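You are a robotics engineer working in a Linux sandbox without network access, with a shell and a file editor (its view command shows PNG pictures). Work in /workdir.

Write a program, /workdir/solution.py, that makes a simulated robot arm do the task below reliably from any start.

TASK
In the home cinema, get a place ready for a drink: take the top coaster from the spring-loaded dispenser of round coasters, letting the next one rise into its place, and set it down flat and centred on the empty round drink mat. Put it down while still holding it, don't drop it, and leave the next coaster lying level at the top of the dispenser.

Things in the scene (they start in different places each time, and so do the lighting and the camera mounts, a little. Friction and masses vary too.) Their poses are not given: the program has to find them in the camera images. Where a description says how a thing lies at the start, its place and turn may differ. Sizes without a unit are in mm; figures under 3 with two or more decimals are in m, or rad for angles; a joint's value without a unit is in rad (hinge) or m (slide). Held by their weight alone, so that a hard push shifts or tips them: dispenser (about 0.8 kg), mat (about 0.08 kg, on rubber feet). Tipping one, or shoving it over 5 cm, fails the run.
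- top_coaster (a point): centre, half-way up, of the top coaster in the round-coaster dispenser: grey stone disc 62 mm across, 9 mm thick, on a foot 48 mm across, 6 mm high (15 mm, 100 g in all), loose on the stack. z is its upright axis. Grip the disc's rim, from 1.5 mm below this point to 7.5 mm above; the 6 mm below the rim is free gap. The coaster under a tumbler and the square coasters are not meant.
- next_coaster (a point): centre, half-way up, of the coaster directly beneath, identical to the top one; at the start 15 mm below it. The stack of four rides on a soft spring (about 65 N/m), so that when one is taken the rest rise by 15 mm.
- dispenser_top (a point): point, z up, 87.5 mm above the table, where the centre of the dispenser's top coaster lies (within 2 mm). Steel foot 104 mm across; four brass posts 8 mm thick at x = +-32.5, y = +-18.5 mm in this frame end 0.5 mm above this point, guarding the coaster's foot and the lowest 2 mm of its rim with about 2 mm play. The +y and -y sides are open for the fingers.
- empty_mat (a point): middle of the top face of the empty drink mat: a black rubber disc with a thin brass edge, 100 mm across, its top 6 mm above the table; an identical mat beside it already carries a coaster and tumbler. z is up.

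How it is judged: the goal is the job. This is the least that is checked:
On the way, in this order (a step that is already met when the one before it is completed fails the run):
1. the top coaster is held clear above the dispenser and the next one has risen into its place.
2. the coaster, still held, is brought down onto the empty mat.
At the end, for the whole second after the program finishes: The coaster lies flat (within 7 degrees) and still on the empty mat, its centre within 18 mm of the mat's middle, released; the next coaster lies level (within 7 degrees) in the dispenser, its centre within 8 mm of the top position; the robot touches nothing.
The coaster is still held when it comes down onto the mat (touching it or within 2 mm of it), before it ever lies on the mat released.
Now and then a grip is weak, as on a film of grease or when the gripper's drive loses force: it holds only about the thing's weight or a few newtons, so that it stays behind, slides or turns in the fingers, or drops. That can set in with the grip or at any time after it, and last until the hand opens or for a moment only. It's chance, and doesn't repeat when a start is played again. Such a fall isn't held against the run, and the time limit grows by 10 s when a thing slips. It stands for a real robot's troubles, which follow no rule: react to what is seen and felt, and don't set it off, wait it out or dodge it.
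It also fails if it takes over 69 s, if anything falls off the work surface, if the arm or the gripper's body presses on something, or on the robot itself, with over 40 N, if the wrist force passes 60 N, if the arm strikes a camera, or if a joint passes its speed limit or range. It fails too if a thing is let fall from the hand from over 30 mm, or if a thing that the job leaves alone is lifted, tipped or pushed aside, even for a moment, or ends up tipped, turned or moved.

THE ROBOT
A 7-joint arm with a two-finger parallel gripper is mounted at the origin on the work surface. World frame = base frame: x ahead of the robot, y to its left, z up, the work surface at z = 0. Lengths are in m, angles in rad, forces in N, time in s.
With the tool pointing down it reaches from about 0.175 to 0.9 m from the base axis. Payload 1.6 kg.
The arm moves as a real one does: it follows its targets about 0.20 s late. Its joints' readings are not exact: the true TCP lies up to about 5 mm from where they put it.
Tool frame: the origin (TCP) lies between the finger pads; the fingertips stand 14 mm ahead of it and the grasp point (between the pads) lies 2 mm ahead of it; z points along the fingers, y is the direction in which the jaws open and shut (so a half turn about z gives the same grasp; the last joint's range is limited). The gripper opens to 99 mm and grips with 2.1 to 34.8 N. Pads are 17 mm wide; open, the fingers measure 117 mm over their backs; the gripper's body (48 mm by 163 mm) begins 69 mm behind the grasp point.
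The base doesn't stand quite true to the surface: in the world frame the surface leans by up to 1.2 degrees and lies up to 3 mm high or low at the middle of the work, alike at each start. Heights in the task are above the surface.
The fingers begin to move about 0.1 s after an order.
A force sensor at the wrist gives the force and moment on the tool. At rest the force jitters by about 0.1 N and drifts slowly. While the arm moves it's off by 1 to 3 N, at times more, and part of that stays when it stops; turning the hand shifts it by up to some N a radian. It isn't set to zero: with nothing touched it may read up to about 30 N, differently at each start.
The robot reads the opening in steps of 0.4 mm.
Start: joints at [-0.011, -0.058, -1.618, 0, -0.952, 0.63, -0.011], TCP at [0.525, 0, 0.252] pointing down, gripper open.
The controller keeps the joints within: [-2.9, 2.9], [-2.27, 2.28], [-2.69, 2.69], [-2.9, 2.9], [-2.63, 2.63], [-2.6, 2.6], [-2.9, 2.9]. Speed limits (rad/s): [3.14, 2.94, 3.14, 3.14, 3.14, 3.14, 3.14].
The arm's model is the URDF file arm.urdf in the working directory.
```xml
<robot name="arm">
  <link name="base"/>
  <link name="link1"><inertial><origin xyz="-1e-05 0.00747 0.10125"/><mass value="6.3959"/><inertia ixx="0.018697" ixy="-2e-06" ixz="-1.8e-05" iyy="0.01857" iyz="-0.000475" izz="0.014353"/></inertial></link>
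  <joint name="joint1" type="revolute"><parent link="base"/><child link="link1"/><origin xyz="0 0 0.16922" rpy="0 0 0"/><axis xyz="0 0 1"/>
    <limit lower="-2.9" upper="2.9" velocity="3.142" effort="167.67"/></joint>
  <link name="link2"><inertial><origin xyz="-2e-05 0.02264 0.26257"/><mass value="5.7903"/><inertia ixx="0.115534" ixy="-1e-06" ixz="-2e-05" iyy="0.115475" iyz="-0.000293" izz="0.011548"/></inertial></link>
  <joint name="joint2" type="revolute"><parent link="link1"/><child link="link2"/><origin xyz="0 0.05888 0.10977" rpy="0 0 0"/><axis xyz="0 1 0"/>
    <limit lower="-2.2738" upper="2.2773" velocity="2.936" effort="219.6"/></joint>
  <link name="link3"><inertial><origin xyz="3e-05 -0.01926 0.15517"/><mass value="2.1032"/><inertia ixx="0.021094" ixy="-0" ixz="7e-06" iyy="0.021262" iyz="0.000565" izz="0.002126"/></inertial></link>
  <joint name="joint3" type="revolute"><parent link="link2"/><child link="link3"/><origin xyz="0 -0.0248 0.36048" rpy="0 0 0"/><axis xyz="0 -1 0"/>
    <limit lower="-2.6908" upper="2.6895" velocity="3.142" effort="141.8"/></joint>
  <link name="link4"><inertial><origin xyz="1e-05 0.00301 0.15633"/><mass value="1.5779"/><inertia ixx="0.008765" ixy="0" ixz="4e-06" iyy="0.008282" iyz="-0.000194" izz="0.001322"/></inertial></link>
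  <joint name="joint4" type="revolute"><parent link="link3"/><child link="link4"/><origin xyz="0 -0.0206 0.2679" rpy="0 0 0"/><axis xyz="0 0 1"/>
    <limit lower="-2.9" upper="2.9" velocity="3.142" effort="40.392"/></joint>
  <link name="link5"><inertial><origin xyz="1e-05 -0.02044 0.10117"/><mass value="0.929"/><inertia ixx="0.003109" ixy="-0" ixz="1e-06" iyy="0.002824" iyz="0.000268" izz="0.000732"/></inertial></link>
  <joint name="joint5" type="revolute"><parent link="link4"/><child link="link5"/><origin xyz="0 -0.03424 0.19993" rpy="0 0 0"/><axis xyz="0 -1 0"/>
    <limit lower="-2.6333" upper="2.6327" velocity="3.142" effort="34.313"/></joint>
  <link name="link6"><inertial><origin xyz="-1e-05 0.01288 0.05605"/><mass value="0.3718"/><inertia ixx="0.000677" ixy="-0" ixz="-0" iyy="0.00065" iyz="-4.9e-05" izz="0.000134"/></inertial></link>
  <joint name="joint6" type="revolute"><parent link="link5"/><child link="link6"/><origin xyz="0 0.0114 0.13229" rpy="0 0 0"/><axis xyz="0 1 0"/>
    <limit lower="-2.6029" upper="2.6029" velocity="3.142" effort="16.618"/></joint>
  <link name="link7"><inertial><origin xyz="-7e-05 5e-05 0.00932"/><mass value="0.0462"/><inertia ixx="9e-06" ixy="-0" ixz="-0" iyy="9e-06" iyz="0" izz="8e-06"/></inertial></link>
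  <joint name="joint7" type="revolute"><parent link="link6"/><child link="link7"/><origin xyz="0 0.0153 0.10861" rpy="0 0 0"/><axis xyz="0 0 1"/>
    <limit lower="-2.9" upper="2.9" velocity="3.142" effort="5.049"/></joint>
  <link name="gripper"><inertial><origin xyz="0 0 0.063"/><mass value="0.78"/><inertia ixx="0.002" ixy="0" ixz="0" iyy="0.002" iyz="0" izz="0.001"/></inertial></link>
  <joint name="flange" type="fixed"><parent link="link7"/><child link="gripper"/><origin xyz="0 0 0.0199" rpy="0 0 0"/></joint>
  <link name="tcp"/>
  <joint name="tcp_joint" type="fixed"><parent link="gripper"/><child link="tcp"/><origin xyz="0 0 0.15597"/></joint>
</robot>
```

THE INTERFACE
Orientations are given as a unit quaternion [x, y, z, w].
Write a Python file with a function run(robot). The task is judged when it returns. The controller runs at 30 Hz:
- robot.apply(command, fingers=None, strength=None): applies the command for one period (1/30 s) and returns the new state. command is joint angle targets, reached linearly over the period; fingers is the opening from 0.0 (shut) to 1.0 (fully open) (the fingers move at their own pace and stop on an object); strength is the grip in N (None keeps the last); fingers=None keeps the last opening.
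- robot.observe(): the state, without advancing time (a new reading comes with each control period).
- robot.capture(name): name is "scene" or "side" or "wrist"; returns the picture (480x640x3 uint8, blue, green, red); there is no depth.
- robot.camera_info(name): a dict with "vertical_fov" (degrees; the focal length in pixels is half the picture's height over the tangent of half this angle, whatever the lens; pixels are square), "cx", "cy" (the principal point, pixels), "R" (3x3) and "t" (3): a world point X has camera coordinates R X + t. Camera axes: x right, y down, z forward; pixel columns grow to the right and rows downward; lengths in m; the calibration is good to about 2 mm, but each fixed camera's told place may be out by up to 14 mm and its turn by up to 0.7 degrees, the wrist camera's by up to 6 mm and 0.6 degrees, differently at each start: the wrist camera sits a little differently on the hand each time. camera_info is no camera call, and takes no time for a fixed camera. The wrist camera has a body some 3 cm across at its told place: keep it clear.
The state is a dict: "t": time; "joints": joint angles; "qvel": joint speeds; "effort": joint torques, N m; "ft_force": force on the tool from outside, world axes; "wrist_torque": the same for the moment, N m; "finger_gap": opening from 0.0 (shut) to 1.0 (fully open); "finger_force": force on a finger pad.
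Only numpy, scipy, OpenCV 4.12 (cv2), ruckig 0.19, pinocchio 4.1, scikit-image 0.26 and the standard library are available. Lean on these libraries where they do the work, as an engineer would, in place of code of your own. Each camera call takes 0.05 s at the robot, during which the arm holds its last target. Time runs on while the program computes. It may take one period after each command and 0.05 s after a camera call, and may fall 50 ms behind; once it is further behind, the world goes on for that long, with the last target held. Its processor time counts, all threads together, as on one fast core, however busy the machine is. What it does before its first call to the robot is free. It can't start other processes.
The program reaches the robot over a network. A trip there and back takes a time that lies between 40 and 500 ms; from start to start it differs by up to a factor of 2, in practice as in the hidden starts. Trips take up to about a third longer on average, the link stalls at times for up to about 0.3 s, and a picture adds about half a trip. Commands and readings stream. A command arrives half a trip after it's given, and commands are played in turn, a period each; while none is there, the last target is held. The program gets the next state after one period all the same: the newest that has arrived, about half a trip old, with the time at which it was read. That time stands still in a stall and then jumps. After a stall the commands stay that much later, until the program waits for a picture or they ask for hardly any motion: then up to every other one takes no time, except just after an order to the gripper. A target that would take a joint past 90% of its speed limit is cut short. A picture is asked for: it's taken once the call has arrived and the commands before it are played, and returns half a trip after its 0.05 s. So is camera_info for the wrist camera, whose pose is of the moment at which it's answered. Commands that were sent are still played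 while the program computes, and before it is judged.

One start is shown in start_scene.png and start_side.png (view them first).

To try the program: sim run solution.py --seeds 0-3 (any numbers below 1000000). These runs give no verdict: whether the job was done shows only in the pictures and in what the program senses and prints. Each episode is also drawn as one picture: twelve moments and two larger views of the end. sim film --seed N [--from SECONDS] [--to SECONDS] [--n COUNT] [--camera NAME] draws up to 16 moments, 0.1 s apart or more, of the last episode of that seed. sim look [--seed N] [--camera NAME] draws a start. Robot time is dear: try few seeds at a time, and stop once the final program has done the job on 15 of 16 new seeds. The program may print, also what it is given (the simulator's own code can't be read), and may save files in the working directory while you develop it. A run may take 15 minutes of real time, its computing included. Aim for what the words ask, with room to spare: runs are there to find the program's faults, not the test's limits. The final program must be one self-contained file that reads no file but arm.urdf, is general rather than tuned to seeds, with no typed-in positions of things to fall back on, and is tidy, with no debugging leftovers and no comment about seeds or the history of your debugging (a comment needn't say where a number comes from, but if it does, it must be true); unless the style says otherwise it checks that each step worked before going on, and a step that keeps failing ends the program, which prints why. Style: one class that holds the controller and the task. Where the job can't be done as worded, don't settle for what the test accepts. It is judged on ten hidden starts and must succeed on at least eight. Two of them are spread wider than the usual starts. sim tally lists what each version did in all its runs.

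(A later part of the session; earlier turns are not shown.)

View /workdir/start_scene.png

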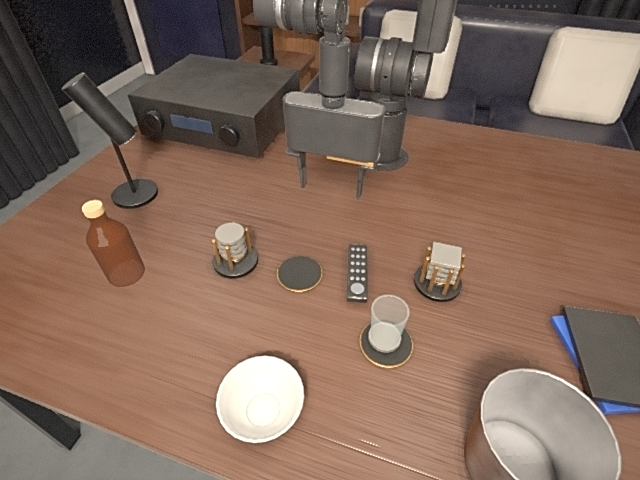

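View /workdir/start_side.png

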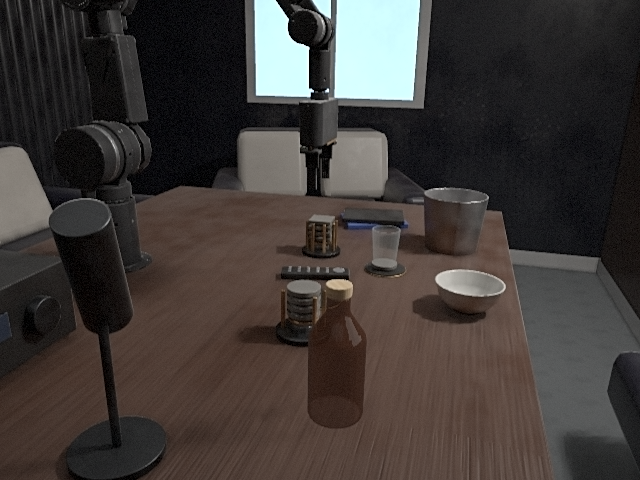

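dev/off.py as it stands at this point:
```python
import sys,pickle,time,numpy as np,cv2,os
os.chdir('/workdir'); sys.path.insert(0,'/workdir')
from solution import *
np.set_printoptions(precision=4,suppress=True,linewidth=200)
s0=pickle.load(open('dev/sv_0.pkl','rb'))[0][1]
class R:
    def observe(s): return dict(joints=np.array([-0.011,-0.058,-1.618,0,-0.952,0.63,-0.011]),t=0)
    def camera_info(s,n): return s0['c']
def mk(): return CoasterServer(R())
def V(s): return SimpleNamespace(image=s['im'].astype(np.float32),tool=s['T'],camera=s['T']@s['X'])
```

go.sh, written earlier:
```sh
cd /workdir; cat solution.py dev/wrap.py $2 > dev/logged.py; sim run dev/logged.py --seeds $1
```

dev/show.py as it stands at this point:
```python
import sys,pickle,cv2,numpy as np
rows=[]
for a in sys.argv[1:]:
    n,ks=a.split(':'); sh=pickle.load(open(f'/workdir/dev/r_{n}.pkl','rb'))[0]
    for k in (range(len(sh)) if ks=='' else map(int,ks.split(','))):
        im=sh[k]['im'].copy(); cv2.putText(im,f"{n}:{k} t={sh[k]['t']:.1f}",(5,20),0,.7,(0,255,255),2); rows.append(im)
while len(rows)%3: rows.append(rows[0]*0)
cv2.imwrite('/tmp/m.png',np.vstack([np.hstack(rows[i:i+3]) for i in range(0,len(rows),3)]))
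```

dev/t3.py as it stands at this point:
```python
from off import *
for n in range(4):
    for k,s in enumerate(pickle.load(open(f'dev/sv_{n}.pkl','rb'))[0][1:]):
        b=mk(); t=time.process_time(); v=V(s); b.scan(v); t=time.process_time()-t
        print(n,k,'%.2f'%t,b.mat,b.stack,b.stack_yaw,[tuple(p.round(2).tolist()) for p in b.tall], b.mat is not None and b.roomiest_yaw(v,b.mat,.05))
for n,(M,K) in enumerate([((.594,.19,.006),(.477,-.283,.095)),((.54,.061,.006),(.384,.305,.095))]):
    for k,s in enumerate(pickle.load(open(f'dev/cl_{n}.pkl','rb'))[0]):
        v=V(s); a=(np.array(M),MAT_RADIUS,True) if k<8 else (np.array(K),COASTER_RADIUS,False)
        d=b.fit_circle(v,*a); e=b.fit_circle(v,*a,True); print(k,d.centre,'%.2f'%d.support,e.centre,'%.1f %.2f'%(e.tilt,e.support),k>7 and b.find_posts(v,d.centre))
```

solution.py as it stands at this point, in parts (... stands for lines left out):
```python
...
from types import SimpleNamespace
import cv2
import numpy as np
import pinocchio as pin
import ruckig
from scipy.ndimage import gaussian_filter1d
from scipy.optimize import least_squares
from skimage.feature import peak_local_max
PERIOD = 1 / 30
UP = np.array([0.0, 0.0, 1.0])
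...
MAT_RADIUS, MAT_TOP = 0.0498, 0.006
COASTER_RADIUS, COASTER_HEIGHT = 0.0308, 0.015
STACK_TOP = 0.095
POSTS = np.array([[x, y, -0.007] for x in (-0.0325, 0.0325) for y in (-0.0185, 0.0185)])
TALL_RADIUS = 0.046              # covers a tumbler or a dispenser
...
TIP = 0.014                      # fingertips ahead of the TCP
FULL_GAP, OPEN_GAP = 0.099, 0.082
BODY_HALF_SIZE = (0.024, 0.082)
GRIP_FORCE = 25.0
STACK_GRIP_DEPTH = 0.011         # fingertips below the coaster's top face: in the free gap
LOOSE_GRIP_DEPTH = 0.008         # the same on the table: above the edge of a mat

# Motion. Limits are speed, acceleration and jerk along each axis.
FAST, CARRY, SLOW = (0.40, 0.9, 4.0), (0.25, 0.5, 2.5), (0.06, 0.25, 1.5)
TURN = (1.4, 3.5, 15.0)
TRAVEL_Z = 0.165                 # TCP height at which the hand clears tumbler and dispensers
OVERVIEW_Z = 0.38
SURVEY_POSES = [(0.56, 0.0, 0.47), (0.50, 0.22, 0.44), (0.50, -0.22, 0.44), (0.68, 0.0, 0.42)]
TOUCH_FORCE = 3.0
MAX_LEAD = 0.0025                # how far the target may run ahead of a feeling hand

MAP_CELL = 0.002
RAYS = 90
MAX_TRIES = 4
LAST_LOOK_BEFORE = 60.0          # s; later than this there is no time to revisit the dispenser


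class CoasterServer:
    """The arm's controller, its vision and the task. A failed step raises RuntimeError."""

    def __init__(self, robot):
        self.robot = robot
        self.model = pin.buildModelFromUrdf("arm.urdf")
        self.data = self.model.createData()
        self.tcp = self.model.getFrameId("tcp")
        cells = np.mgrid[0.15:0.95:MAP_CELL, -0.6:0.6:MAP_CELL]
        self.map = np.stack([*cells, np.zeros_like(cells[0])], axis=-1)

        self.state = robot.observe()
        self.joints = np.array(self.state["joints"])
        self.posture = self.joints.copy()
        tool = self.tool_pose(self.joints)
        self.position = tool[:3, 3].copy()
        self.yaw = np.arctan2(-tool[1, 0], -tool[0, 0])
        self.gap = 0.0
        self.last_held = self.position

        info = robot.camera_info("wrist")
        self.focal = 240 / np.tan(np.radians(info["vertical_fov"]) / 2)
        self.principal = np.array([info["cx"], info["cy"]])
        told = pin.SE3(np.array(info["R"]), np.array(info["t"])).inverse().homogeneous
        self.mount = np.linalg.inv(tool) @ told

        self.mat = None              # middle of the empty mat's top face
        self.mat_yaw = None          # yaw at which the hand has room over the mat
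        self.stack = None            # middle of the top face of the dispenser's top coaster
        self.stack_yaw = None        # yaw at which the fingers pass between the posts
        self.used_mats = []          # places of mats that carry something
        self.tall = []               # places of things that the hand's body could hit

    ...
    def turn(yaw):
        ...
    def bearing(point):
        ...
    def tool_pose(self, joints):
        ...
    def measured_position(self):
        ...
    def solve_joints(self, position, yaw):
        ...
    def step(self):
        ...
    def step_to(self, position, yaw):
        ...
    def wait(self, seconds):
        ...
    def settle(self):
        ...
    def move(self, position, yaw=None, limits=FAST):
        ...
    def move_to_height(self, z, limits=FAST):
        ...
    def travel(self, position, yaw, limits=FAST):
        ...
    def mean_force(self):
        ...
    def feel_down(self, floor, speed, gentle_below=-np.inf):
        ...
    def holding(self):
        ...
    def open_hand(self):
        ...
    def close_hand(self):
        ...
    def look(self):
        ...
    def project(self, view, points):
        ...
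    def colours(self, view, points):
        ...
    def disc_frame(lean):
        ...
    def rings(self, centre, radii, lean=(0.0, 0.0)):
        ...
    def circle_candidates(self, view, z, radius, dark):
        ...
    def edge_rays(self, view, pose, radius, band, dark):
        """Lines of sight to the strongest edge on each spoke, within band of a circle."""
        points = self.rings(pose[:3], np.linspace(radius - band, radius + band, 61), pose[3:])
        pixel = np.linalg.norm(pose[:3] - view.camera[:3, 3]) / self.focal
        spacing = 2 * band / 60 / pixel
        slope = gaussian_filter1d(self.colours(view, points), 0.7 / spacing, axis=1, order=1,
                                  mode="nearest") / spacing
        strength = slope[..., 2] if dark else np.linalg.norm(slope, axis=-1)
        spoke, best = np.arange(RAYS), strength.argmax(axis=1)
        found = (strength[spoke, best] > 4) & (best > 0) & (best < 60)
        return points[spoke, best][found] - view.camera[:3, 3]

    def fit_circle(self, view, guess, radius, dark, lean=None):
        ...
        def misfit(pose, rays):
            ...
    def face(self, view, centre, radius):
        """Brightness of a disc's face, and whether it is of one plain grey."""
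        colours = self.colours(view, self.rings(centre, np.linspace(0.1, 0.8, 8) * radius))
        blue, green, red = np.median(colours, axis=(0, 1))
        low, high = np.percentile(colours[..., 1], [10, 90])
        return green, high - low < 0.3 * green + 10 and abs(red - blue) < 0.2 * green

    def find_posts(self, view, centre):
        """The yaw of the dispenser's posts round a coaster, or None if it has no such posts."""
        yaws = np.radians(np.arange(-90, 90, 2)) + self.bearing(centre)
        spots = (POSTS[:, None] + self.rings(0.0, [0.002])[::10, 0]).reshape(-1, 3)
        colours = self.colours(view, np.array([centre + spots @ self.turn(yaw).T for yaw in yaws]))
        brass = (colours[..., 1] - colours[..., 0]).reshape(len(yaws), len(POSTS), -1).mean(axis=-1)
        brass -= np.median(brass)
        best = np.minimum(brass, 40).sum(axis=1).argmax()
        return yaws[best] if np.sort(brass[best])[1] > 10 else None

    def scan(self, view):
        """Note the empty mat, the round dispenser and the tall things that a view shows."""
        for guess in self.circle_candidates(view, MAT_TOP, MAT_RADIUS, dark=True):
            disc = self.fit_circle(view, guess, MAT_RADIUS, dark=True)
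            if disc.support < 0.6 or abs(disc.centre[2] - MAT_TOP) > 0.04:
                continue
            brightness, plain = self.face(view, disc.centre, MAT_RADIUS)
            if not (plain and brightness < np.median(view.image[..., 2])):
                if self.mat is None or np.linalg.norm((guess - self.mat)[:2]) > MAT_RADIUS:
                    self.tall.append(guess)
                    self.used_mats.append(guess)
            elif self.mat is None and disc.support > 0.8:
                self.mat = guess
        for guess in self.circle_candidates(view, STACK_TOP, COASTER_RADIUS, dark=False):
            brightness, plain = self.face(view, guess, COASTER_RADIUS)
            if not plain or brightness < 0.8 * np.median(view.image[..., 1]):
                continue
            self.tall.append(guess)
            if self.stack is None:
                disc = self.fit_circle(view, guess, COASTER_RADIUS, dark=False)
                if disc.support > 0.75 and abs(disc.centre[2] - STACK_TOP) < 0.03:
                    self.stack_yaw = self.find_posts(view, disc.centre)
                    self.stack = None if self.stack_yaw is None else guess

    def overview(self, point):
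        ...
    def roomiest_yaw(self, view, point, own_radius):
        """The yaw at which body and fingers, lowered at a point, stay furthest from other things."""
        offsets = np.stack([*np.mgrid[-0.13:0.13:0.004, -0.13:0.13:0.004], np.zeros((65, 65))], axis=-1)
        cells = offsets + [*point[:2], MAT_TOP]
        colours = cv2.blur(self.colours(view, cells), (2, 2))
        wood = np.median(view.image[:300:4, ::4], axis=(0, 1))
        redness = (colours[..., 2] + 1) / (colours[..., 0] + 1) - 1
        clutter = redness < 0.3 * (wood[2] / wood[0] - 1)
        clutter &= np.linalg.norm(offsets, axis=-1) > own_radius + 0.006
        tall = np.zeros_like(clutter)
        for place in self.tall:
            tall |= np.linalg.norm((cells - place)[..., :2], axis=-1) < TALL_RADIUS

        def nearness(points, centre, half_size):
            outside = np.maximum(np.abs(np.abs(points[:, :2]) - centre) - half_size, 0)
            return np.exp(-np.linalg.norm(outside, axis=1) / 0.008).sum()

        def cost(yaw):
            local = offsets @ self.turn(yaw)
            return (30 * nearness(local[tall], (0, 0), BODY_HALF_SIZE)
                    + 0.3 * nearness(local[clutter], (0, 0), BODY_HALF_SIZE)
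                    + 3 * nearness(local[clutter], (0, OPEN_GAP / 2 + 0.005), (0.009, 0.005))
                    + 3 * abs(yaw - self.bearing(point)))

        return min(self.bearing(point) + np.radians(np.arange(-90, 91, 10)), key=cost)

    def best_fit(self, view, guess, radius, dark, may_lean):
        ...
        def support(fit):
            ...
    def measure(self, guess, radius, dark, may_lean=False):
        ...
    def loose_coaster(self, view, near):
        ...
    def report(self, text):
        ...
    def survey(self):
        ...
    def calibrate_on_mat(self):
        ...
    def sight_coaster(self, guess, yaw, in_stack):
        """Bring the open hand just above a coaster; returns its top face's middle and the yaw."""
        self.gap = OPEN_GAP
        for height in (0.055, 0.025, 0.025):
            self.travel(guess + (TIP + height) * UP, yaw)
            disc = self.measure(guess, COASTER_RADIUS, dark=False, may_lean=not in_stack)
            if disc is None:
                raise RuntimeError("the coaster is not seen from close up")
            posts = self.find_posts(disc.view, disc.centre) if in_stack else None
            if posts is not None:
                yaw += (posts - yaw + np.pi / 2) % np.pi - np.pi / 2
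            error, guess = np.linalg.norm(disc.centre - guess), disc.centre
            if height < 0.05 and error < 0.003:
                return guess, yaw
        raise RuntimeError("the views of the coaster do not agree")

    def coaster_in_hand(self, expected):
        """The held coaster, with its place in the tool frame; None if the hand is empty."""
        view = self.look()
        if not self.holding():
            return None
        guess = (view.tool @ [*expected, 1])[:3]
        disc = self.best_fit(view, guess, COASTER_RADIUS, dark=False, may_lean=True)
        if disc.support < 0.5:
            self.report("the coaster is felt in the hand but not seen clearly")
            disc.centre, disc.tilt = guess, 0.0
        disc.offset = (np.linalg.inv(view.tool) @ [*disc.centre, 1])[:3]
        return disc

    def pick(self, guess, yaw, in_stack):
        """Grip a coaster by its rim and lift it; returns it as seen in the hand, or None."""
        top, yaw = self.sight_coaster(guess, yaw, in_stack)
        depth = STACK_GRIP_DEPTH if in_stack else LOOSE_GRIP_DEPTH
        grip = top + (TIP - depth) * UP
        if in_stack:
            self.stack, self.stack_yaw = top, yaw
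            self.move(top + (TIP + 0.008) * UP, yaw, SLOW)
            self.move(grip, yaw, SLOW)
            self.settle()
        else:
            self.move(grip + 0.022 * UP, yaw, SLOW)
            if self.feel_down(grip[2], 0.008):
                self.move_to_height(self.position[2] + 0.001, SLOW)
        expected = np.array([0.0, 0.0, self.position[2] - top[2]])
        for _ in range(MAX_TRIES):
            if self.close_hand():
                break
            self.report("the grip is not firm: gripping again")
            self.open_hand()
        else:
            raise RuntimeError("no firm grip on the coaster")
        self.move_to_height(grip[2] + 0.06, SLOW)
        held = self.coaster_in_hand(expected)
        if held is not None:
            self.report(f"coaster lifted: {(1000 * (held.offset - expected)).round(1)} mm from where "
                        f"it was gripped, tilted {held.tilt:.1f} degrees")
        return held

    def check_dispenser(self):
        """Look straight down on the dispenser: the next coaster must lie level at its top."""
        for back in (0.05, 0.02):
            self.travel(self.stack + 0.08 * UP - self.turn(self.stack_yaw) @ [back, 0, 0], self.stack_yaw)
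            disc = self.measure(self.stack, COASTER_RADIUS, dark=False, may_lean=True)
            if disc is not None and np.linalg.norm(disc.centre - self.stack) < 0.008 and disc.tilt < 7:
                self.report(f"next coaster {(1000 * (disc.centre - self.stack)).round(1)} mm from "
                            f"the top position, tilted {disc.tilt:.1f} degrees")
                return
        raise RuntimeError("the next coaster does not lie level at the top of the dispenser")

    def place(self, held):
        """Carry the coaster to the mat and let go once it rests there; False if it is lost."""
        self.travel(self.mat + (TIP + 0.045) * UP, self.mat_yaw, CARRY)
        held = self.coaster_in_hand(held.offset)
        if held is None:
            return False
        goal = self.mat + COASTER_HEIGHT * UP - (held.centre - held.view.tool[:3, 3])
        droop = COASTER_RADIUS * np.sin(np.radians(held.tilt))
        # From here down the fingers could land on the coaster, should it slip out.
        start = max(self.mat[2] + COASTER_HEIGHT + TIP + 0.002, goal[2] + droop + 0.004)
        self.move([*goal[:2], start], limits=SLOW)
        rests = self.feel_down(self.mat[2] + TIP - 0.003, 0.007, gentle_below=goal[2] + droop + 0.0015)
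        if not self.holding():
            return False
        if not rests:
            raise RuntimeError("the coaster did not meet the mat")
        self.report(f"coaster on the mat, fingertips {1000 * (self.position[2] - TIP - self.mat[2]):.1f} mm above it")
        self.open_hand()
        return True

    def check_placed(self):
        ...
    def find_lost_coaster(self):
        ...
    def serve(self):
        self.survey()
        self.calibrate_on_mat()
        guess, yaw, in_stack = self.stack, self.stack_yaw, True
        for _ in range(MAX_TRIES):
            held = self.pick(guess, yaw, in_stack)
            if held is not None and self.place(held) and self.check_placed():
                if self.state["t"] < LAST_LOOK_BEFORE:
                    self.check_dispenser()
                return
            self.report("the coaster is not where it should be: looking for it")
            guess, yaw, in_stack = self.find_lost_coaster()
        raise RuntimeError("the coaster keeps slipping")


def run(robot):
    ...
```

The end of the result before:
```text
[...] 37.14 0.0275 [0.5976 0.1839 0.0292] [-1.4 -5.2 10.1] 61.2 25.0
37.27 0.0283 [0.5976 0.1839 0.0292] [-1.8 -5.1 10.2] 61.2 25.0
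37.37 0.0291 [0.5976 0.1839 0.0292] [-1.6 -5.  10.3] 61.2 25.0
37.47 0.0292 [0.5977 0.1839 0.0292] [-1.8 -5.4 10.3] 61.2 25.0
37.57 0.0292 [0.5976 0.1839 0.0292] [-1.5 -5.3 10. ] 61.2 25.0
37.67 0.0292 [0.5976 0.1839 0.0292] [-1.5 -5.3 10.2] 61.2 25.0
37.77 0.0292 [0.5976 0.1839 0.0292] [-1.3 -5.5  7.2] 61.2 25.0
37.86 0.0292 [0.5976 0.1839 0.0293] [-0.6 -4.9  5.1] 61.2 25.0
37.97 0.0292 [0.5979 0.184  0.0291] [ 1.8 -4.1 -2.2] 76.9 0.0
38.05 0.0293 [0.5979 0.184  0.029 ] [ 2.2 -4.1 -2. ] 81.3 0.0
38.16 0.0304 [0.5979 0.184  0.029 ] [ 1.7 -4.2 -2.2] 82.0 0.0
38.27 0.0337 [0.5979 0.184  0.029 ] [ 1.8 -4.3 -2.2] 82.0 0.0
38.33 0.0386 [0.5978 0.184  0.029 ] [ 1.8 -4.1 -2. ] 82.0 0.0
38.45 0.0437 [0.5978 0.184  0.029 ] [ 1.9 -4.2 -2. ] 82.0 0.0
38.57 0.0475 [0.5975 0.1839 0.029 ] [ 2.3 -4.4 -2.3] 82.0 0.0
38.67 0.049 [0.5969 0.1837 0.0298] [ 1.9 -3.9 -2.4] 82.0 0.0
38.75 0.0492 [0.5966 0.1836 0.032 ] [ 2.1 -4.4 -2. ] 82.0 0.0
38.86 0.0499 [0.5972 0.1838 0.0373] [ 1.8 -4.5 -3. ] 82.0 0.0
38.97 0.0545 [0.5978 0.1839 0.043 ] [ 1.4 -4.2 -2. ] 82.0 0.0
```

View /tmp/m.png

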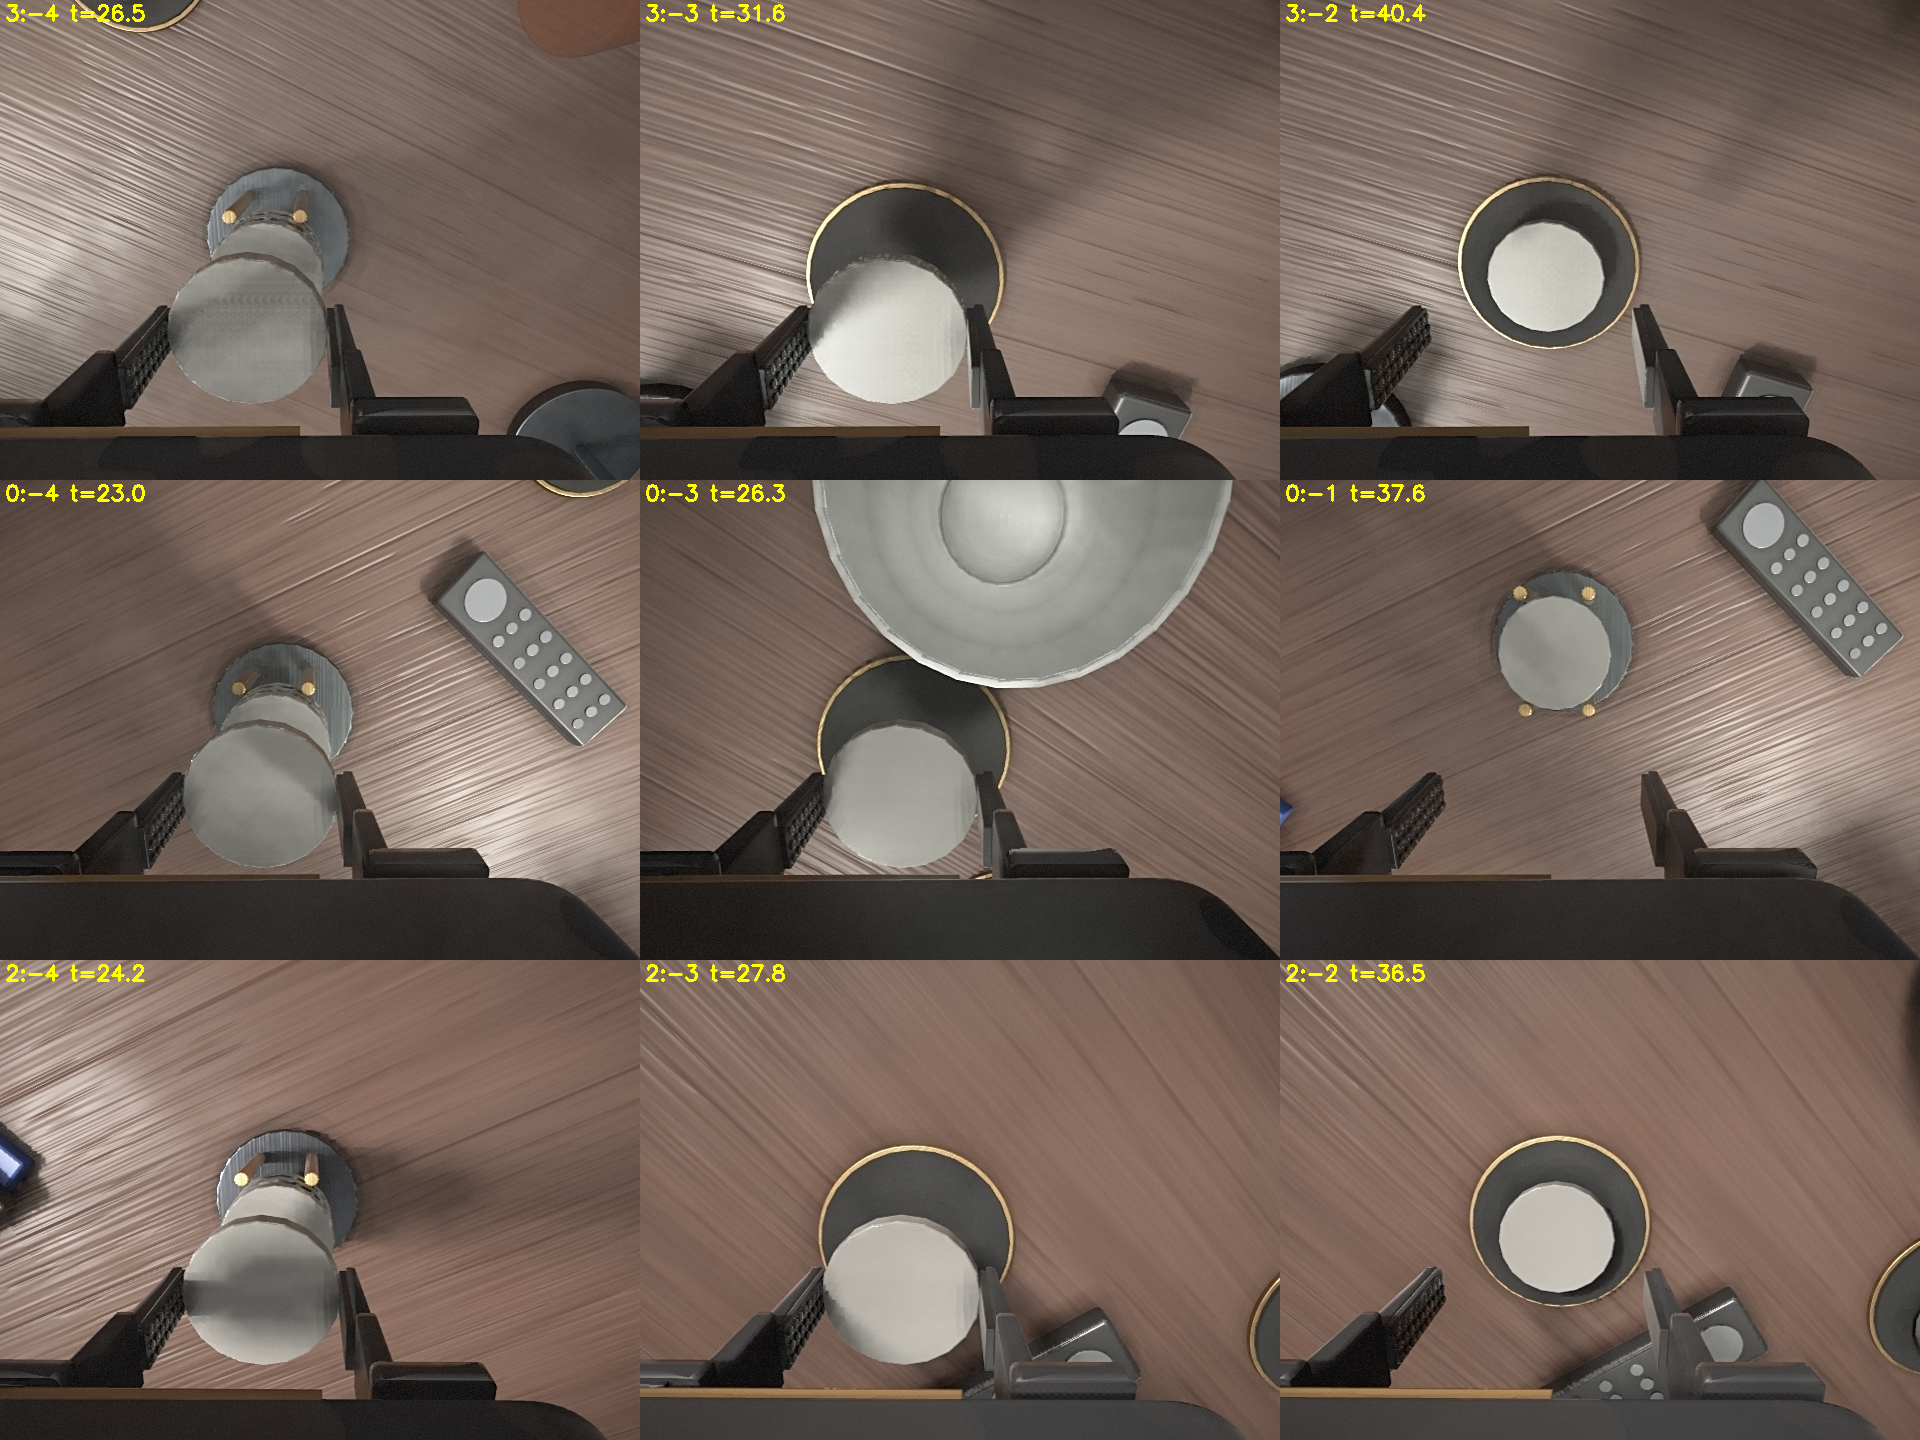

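```bash
cd /workdir; cat > dev/ed.py <<'E'
s=open('/workdir/solution.py').read()
def rep(a,b):
    global s
    assert s.count(a)==1,a
    s=s.replace(a,b)
def repdef(name,nxt,new):
    global s
    i=s.index(f'    def {name}('); j=s.index(f'    def {nxt}(')
    s=s[:i]+new+'\n'+s[j:]
def save(): open('/workdir/solution.py','w').write(s)
E
cd dev; python3 - <<'E'
from ed import *
rep('the strongest edge on each spoke','the innermost clear edge on each spoke')
rep('''        spoke, best = np.arange(RAYS), strength.argmax(axis=1)
        found = (strength[spoke, best] > 4) & (best > 0) & (best < 60)
        return points[spoke, best][found] - view.camera[:3, 3]
''','''        inner = strength[:, 1:-1]
        edges = (inner >= strength[:, :-2]) & (inner > strength[:, 2:])
        edges &= inner > np.maximum(4, 0.35 * strength.max(axis=1, keepdims=True))
        return points[np.arange(RAYS), edges.argmax(axis=1) + 1][edges.any(axis=1)] - view.camera[:3, 3]
''')
rep('''    def find_posts(''','''    def brass_edged(self, view, centre):
        """Whether a mat-sized disc has an edge that is yellower than the table round it."""
        colours = self.colours(view, self.rings(centre, MAT_RADIUS + np.array([0, 1, 2, 3, 8]) / 1000))
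        yellow = colours[..., 1] - colours[..., 0]
        self.dbg = np.median(yellow[:, :-1].max(axis=1) - yellow[:, -1])
        return np.median(yellow[:, :-1].max(axis=1) - yellow[:, -1]) > 5

    def find_posts(''')
save()
E
cat > t4.py <<'E'
from off import *
b=mk()
for n in range(4):
    sh=pickle.load(open(f'dev/r_{n}.pkl','rb'))[0]
    st=sh[-1]['stack']; mat=sh[-1]['mat']
    for k in (-6,-5,-4,-3,-2,-1):
        v=V(sh[k]); g=st if k in(-6,-5,-1) else mat+.015*UP if k==-2 else (v.tool@[0,0,.003,1])[:3]
        d=b.best_fit(v,g,COASTER_RADIUS,False,True); e=b.fit_circle(v,g,COASTER_RADIUS,False)
        print(n,k,((d.centre-g)*1e3).round(1),'%.1f %.2f'%(d.tilt,d.support),((e.centre-g)*1e3).round(1),'%.2f'%e.support)
    v=V(sh[-4])
    for dz in (0,-.015):
        e=b.fit_circle(v,st+dz*UP,COASTER_RADIUS,False); print('   next',((e.centre-st)*1e3).round(1),e.support)
for n in range(4):
    for s in pickle.load(open(f'dev/sv_{n}.pkl','rb'))[0][2:]+pickle.load(open(f'dev/r_{n}.pkl','rb'))[0][:2]:
        v=V(s); o=[]
        for g in b.circle_candidates(v,MAT_TOP,MAT_RADIUS,True):
            d=b.fit_circle(v,g,MAT_RADIUS,True)
            if d.support>.5: b.brass_edged(v,d.centre); f=b.face(v,d.centre,MAT_RADIUS); o.append('%s s%.2f b%.0f %d %d'%(d.centre.round(2),d.support,b.dbg,f[0],f[1]))
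        print(' | '.join(o))
E
python3 t4.py
```

```text
0 -6 [-0.3  0.3 -0.8] 1.4 0.97 [-0.1  0.3 -0.2] 0.98
0 -5 [-0.3  0.1 -1. ] 1.8 0.91 [-0.1  0.1 -0.2] 0.94
0 -4 [-0.5  0.2 -1.8] 2.9 0.77 [-0.3  0.3 -1.4] 0.61
0 -3 [-0.6 -0.2 -1.3] 0.9 0.90 [-0.4 -0.2 -0.8] 0.84
0 -2 [0.5 0.2 0.9] 0.7 1.00 [0.4 0.2 0.5] 1.00
0 -1 [-0.3  0.3 -0.9] 0.4 0.98 [-0.3  0.3 -0.8] 0.98
   next [-0.6  0.5 -2.2] 0.4222222222222222
   next [-0.4  0.4 -1.2] 0.4222222222222222
1 -6 [-0.1 -0.   0.2] 0.2 0.92 [-0.2 -0.   0. ] 0.91
1 -5 [-0.1 -0.  -0.2] 0.0 0.96 [-0.1 -0.  -0.2] 0.93
1 -4 [ 0.  -0.3 -0.4] 0.4 0.91 [ 0.2 -0.3 -0. ] 0.91
1 -3 [ 0.1 -0.3 -0.2] 0.5 0.84 [ 0.1 -0.3 -0.2] 0.81
1 -2 [0.1 0.2 0.3] 0.3 0.96 [0.1 0.2 0.3] 0.96
1 -1 [-0.3 -0.4  0. ] 0.5 0.99 [-0.3 -0.4 -0. ] 0.99
   next [-0.2  0.1  1.2] 0.3888888888888889
   next [-0.1  0.1  1.4] 0.4111111111111111
2 -6 [-0.   0.2 -0.3] 0.4 1.00 [ 0.   0.1 -0.1] 1.00
2 -5 [-0.2  0.3 -1.1] 1.3 0.96 [-0.   0.1 -0.1] 0.92
2 -4 [ 0.2  0.9 -0.4] 1.1 0.89 [0.4 0.7 0.4] 0.87
2 -3 [-0.5  0.6 -0.1] 0.7 0.90 [-0.3  0.7  0.5] 0.84
2 -2 [-1.3 -1.   1.6] 0.8 0.98 [-1.4 -1.1  1.1] 0.97
2 -1 [-0.5 -0.7 -0.3] 0.7 0.99 [-0.5 -0.6 -0.4] 0.99
   next [-0.3  0.2 -0.9] 0.4111111111111111
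   next [-1.6  1.2 -8. ] 0.3888888888888889
3 -6 [-0.2 -0.2 -0.6] 0.4 0.97 [-0.1 -0.2 -0.4] 0.97
3 -5 [-0.2 -0.  -0.6] 0.7 0.90 [-0.1 -0.1 -0.2] 0.89
3 -4 [-0.4  0.1 -1. ] 0.6 0.74 [-0.5  0.  -1.1] 0.73
3 -3 [-0.9 -0.2 -1.3] 1.0 0.83 [-0.5 -0.1 -0.6] 0.83
3 -2 [ 0.1 -0.2  0.9] 0.6 1.00 [ 0.1 -0.1  0.9] 1.00
3 -1 [-0.1 -0.6 -1.3] 1.4 0.99 [-0.  -0.5 -1.6] 0.99
   next [ -6.9   0.9 -27.7] 0.3333333333333333
   next [-15.1  -0.2 -62.7] 0.4111111111111111
[0.59 0.19 0.  ] s0.98 b5 71 1 | [ 0.61 -0.12 -0.  ] s0.91 b8 170 0
[0.59 0.19 0.  ] s0.99 b6 70 1 | [ 0.61 -0.12 -0.  ] s0.90 b5 158 0 | [ 0.47 -0.26  0.03] s0.61 b-1 70 0
[ 0.61 -0.12 -0.  ] s0.94 b7 178 0 | [0.6  0.19 0.01] s0.71 b4 73 1
[ 0.7   0.05 -0.  ] s1.00 b8 69 1 | [ 0.62 -0.07 -0.01] s0.92 b8 180 0
[ 0.69  0.05 -0.  ] s0.98 b11 78 1 | [ 0.62 -0.07 -0.  ] s1.00 b10 173 0 | [ 0.48 -0.24  0.01] s0.58 b-2 62 0
[ 0.71 -0.01  0.  ] s0.93 b4 74 1 | [0.62 0.15 0.01] s0.99 b8 170 0
[ 0.71 -0.01  0.01] s0.98 b2 72 1 | [0.62 0.15 0.  ] s0.96 b4 172 0 | [ 0.34 -0.25  0.03] s0.59 b-1 68 0
[0.62 0.15 0.01] s0.94 b12 195 0 | [ 0.71 -0.01  0.01] s0.91 b8 76 1
[ 0.71 -0.01  0.  ] s0.96 b7 76 1 | [0.62 0.15 0.01] s0.94 b6 188 0 | [ 0.36 -0.25  0.05] s0.74 b-2 83 0
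[0.62 0.15 0.01] s0.93 b5 174 0 | [ 0.71 -0.01  0.01] s0.97 b8 78 1 | [ 0.4   0.22 -0.05] s0.57 b-1 54 0 | [ 0.36 -0.25  0.04] s0.53 b-1 60 0
[ 0.7   0.05 -0.  ] s1.00 b6 70 1 | [ 0.62 -0.07 -0.01] s0.92 b8 181 0
[ 0.7   0.05 -0.  ] s0.90 b5 70 1 | [ 0.62 -0.07 -0.01] s0.93 b7 174 0 | [ 0.48 -0.24 -0.01] s0.60 b-2 58 0
[0.7  0.05 0.  ] s0.99 b5 58 1 | [ 0.62 -0.07 -0.  ] s0.94 b6 164 0 | [0.52 0.17 0.04] s0.66 b-1 61 0
[ 0.68 -0.14 -0.  ] s0.98 b10 168 0 | [ 0.54  0.06 -0.  ] s1.00 b8 84 1
[ 0.68 -0.14  0.  ] s0.94 b10 173 0 | [0.54 0.06 0.  ] s1.00 b13 83 1
[ 0.68 -0.14 -0.  ] s0.98 b5 167 0 | [ 0.54  0.06 -0.  ] s1.00 b11 83 1 | [0.71 0.3  0.18] s0.53 b-0 41 0
[ 0.68 -0.14 -0.  ] s0.97 b6 159 0 | [ 0.54  0.06 -0.  ] s1.00 b8 74 1 | [ 0.43 -0.19  0.02] s0.61 b-2 87 0
[ 0.68 -0.14 -0.  ] s0.98 b7 165 0 | [ 0.54  0.06 -0.  ] s1.00 b13 89 1
[0.59 0.19 0.01] s1.00 b7 73 1 | [ 0.61 -0.12 -0.  ] s0.96 b6 179 0
[ 0.61 -0.12  0.  ] s0.84 b5 157 0 | [0.59 0.19 0.  ] s1.00 b10 72 1
```

```bash
cd /workdir/dev; python3 - <<'E'
from ed import *
import ed
i=ed.s.index('    def brass_edged('); j=ed.s.index('    def find_posts('); ed.s=ed.s[:i]+ed.s[j:]
rep('self.mat is None and disc.support > 0.8','self.mat is None and disc.support > 0.7')
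rep('''        for place in self.tall:
            tall |= np''','''        for place in self.tall:
            if np.linalg.norm((place - point)[:2]) > 0.065:
                tall |= np''')
rep('may_lean=not in_stack)','may_lean=self.lifted_before)')
rep('''            self.stack, self.stack_yaw = top, yaw
''','''            if not self.lifted_before:
                self.stack, self.stack_yaw = top, yaw
''')
rep('''        self.move_to_height(grip[2] + 0.06, SLOW)
''','''        self.lifted_before = True
        self.move_to_height(grip[2] + LIFT, SLOW)
''')
rep('''        self.used_mats = []  ''','''        self.lifted_before = False   # once it has been moved, the coaster may lie askew
        self.used_mats = []  ''')
rep('OVERVIEW_Z =','LIFT = 0.06\nOVERVIEW_Z =')
rep('LAST_LOOK_BEFORE = 60.0          # s; later than this there is no time to revisit the dispenser\n','')
repdef('check_dispenser','place','''    def check_next_coaster(self):
        """Step aside to see past the held coaster: the next one must lie level at the top."""
        ahead, aside = self.turn(self.yaw).T[:2]
        aside = aside * np.copysign(1.0, aside @ (self.mat - self.stack))
        above = np.r_[self.stack[:2], TRAVEL_Z]
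        for offset in (0.09 * aside - 0.015 * ahead, -0.09 * ahead):
            self.move(above + offset, limits=CARRY)
            disc = self.measure(self.stack, COASTER_RADIUS, dark=False, may_lean=True)
            if disc is not None and np.linalg.norm(disc.centre - self.stack) < 0.008 and disc.tilt < 7:
                self.report(f"next coaster {(1000 * (disc.centre - self.stack)).round(1)} mm from "
                            f"the top position, tilted {disc.tilt:.1f} degrees")
                return
            if not self.holding():
                return
        raise RuntimeError("the next coaster does not lie level at the top of the dispenser")
''')
rep('''            if held is not None and self.place(held) and self.check_placed():
                if self.state["t"] < LAST_LOOK_BEFORE:
                    self.check_dispenser()
                return
''','''            if held is not None and in_stack:
                self.check_next_coaster()
            if held is not None and self.place(held) and self.check_placed():
                return
''')
rep('''        self.travel(self.mat + (TIP + 0.045) * UP, self.mat_yaw, CARRY)
        held = self.coaster_in_hand(held.offset)
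''','''        hover = self.mat + (TIP + 0.045) * UP
        for position in (np.r_[self.mat[:2], TRAVEL_Z], hover):
            if not self.holding():
                return False
            self.travel(position, self.mat_yaw, CARRY)
        held = self.coaster_in_hand(held.offset)
''')
rep('gentle_below=goal[2] + droop + 0.0015','gentle_below=goal[2] + 0.0015')
rep('disc.centre, disc.tilt = guess, 0.0','disc.centre, disc.tilt = guess, 90.0')
save()
E
mkinj(){ cat > inj_$1.py <<E
_run2=run
def run(robot):
    class P:
        n=0; k=0
        def __getattr__(s,a): return getattr(robot,a)
        def apply(s,q,fingers=None,strength=None):
            if LOG and LOG[-1]['finger_force']>20 and LOG[-1]['finger_gap']>.5: s.n+=1
            L=LOG[-1] if LOG else None; st=SH[-1]['stack'] if SH else None; mat=SH[-1]['mat'] if SH else None
            if s.k==0 and s.n>3 and ($2): s.k=1; print('INJECT',L['t'],L['pos'])
            if 0<s.k<8: s.k+=1; fingers=0.66
            return robot.apply(q,fingers=fingers,strength=strength)
    _run2(P())
E
}
mkinj lift "L['pos'][2]>0.15"
mkinj carry "np.linalg.norm((L['pos']-mat)[:2])<0.11"
mkinj hover "np.linalg.norm((L['pos']-mat)[:2])<0.01 and L['pos'][2]<0.1"
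bash go.sh 5 dev/inj_lift.py; bash go.sh 6-7 dev/inj_carry.py; bash go.sh 8 dev/inj_hover.py
```

```text
seed 5: ran (49.71 s, 0.2 s of it while the program computed)
  peaks (forces smoothed over 0.04 s; joint_speed as a share of its limit): {'wrist_N': 13.09, 'joint_speed': 0.45}
  printed:
      2.2 s  mat near [ 0.698 -0.11 ], dispenser near [ 0.478 -0.146]
     15.0 s  camera shift [ 3.6  1.8 -4.1] mm, mat at [ 0.6939 -0.1054  0.0084]
    INJECT 22.6 [ 0.47554442 -0.14571738  0.15178617]
     23.7 s  the coaster is not where it should be: looking for it
     34.8 s  coaster lifted: [0.4 0.5 2.4] mm from where it was gripped, tilted 0.4 degrees
     36.6 s  next coaster [-1.5 -1.5  0.4] mm from the top position, tilted 0.8 degrees
     45.5 s  coaster on the mat, fingertips 5.3 mm above it
     48.2 s  coaster [ 0.6 -0.2  0.7] mm from the mat's middle, tilted 0.8 degrees
     48.2 s  done
    log 4
seed 5 drawn, picture: /workdir/pics/film_12_5.png
1 run
seed 6: ran (43.23 s, 0.38 s of it while the program computed)
  peaks (forces smoothed over 0.04 s; joint_speed as a share of its limit): {'wrist_N': 15.52, 'joint_speed': 0.51}
  printed:
      2.3 s  mat near [0.57  0.198], dispenser near [0.532 0.332]
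     17.6 s  camera shift [-1.4  1.8  3. ] mm, mat at [0.5723 0.1952 0.0109]
     27.0 s  coaster lifted: [0.2 0.  0.6] mm from where it was gripped, tilted 1.8 degrees
    INJECT 27.525 [0.52323374 0.29204369 0.16302588]
     29.0 s  next coaster [ 0.6 -2.7  0.8] mm from the top position, tilted 1.1 degrees
     29.0 s  the coaster is not where it should be: looking for it
     41.6 s  stopped: the coaster slipped and is not found again
    log 5
seed 7: ran (47.98 s, 0.48 s of it while the program computed)
  peaks (forces smoothed over 0.04 s; joint_speed as a share of its limit): {'wrist_N': 39.04, 'joint_speed': 0.53}
  printed:
      2.2 s  mat near [ 0.532 -0.036], dispenser near [ 0.542 -0.168]
     16.0 s  camera shift [-1.8 -1.4  0.1] mm, mat at [ 0.5378 -0.0356  0.009 ]
     24.8 s  coaster lifted: [-0.1  0.5  0.5] mm from where it was gripped, tilted 1.4 degrees
    INJECT 25.2083 [ 0.54782037 -0.14445417  0.16040913]
     26.7 s  next coaster [-0.8 -0.3 -0. ] mm from the top position, tilted 0.5 degrees
     26.7 s  the coaster is not where it should be: looking for it
     46.4 s  stopped: the views of the coaster do not agree
    log 6
seed 6 drawn, picture: /workdir/pics/film_14_6.png
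seed 7 drawn, picture: /workdir/pics/film_14_7.png
2 run
seed 8: ran (74.43 s, 0.42 s of it while the program computed)
  peaks (forces smoothed over 0.04 s; joint_speed as a share of its limit): {'wrist_N': 12.38, 'joint_speed': 0.45}
  printed:
      2.1 s  mat near [ 0.716 -0.016], dispenser near [0.498 0.228]
     15.9 s  camera shift [-2.5 -1.5 -1. ] mm, mat at [ 0.7171 -0.0153  0.0091]
     24.3 s  coaster lifted: [ 0.1  0.4 -0.1] mm from where it was gripped, tilted 0.6 degrees
     26.1 s  next coaster [ 1.   0.7 -2. ] mm from the top position, tilted 0.8 degrees
    INJECT 28.3583 [ 0.71708073 -0.0153166   0.09694095]
     29.6 s  the coaster is not where it should be: looking for it
     45.2 s  the coaster is not where it should be: looking for it
     61.3 s  coaster lifted: [0.7 0.6 1.3] mm from where it was gripped, tilted 0.2 degrees
     70.3 s  coaster on the mat, fingertips 7.6 mm above it
     73.0 s  coaster [ 0.8 -0.5  1.4] mm from the mat's middle, tilted 1.1 degrees
     73.0 s  done
    log 7
seed 8 drawn, picture: /workdir/pics/film_15_8.png
1 run
```

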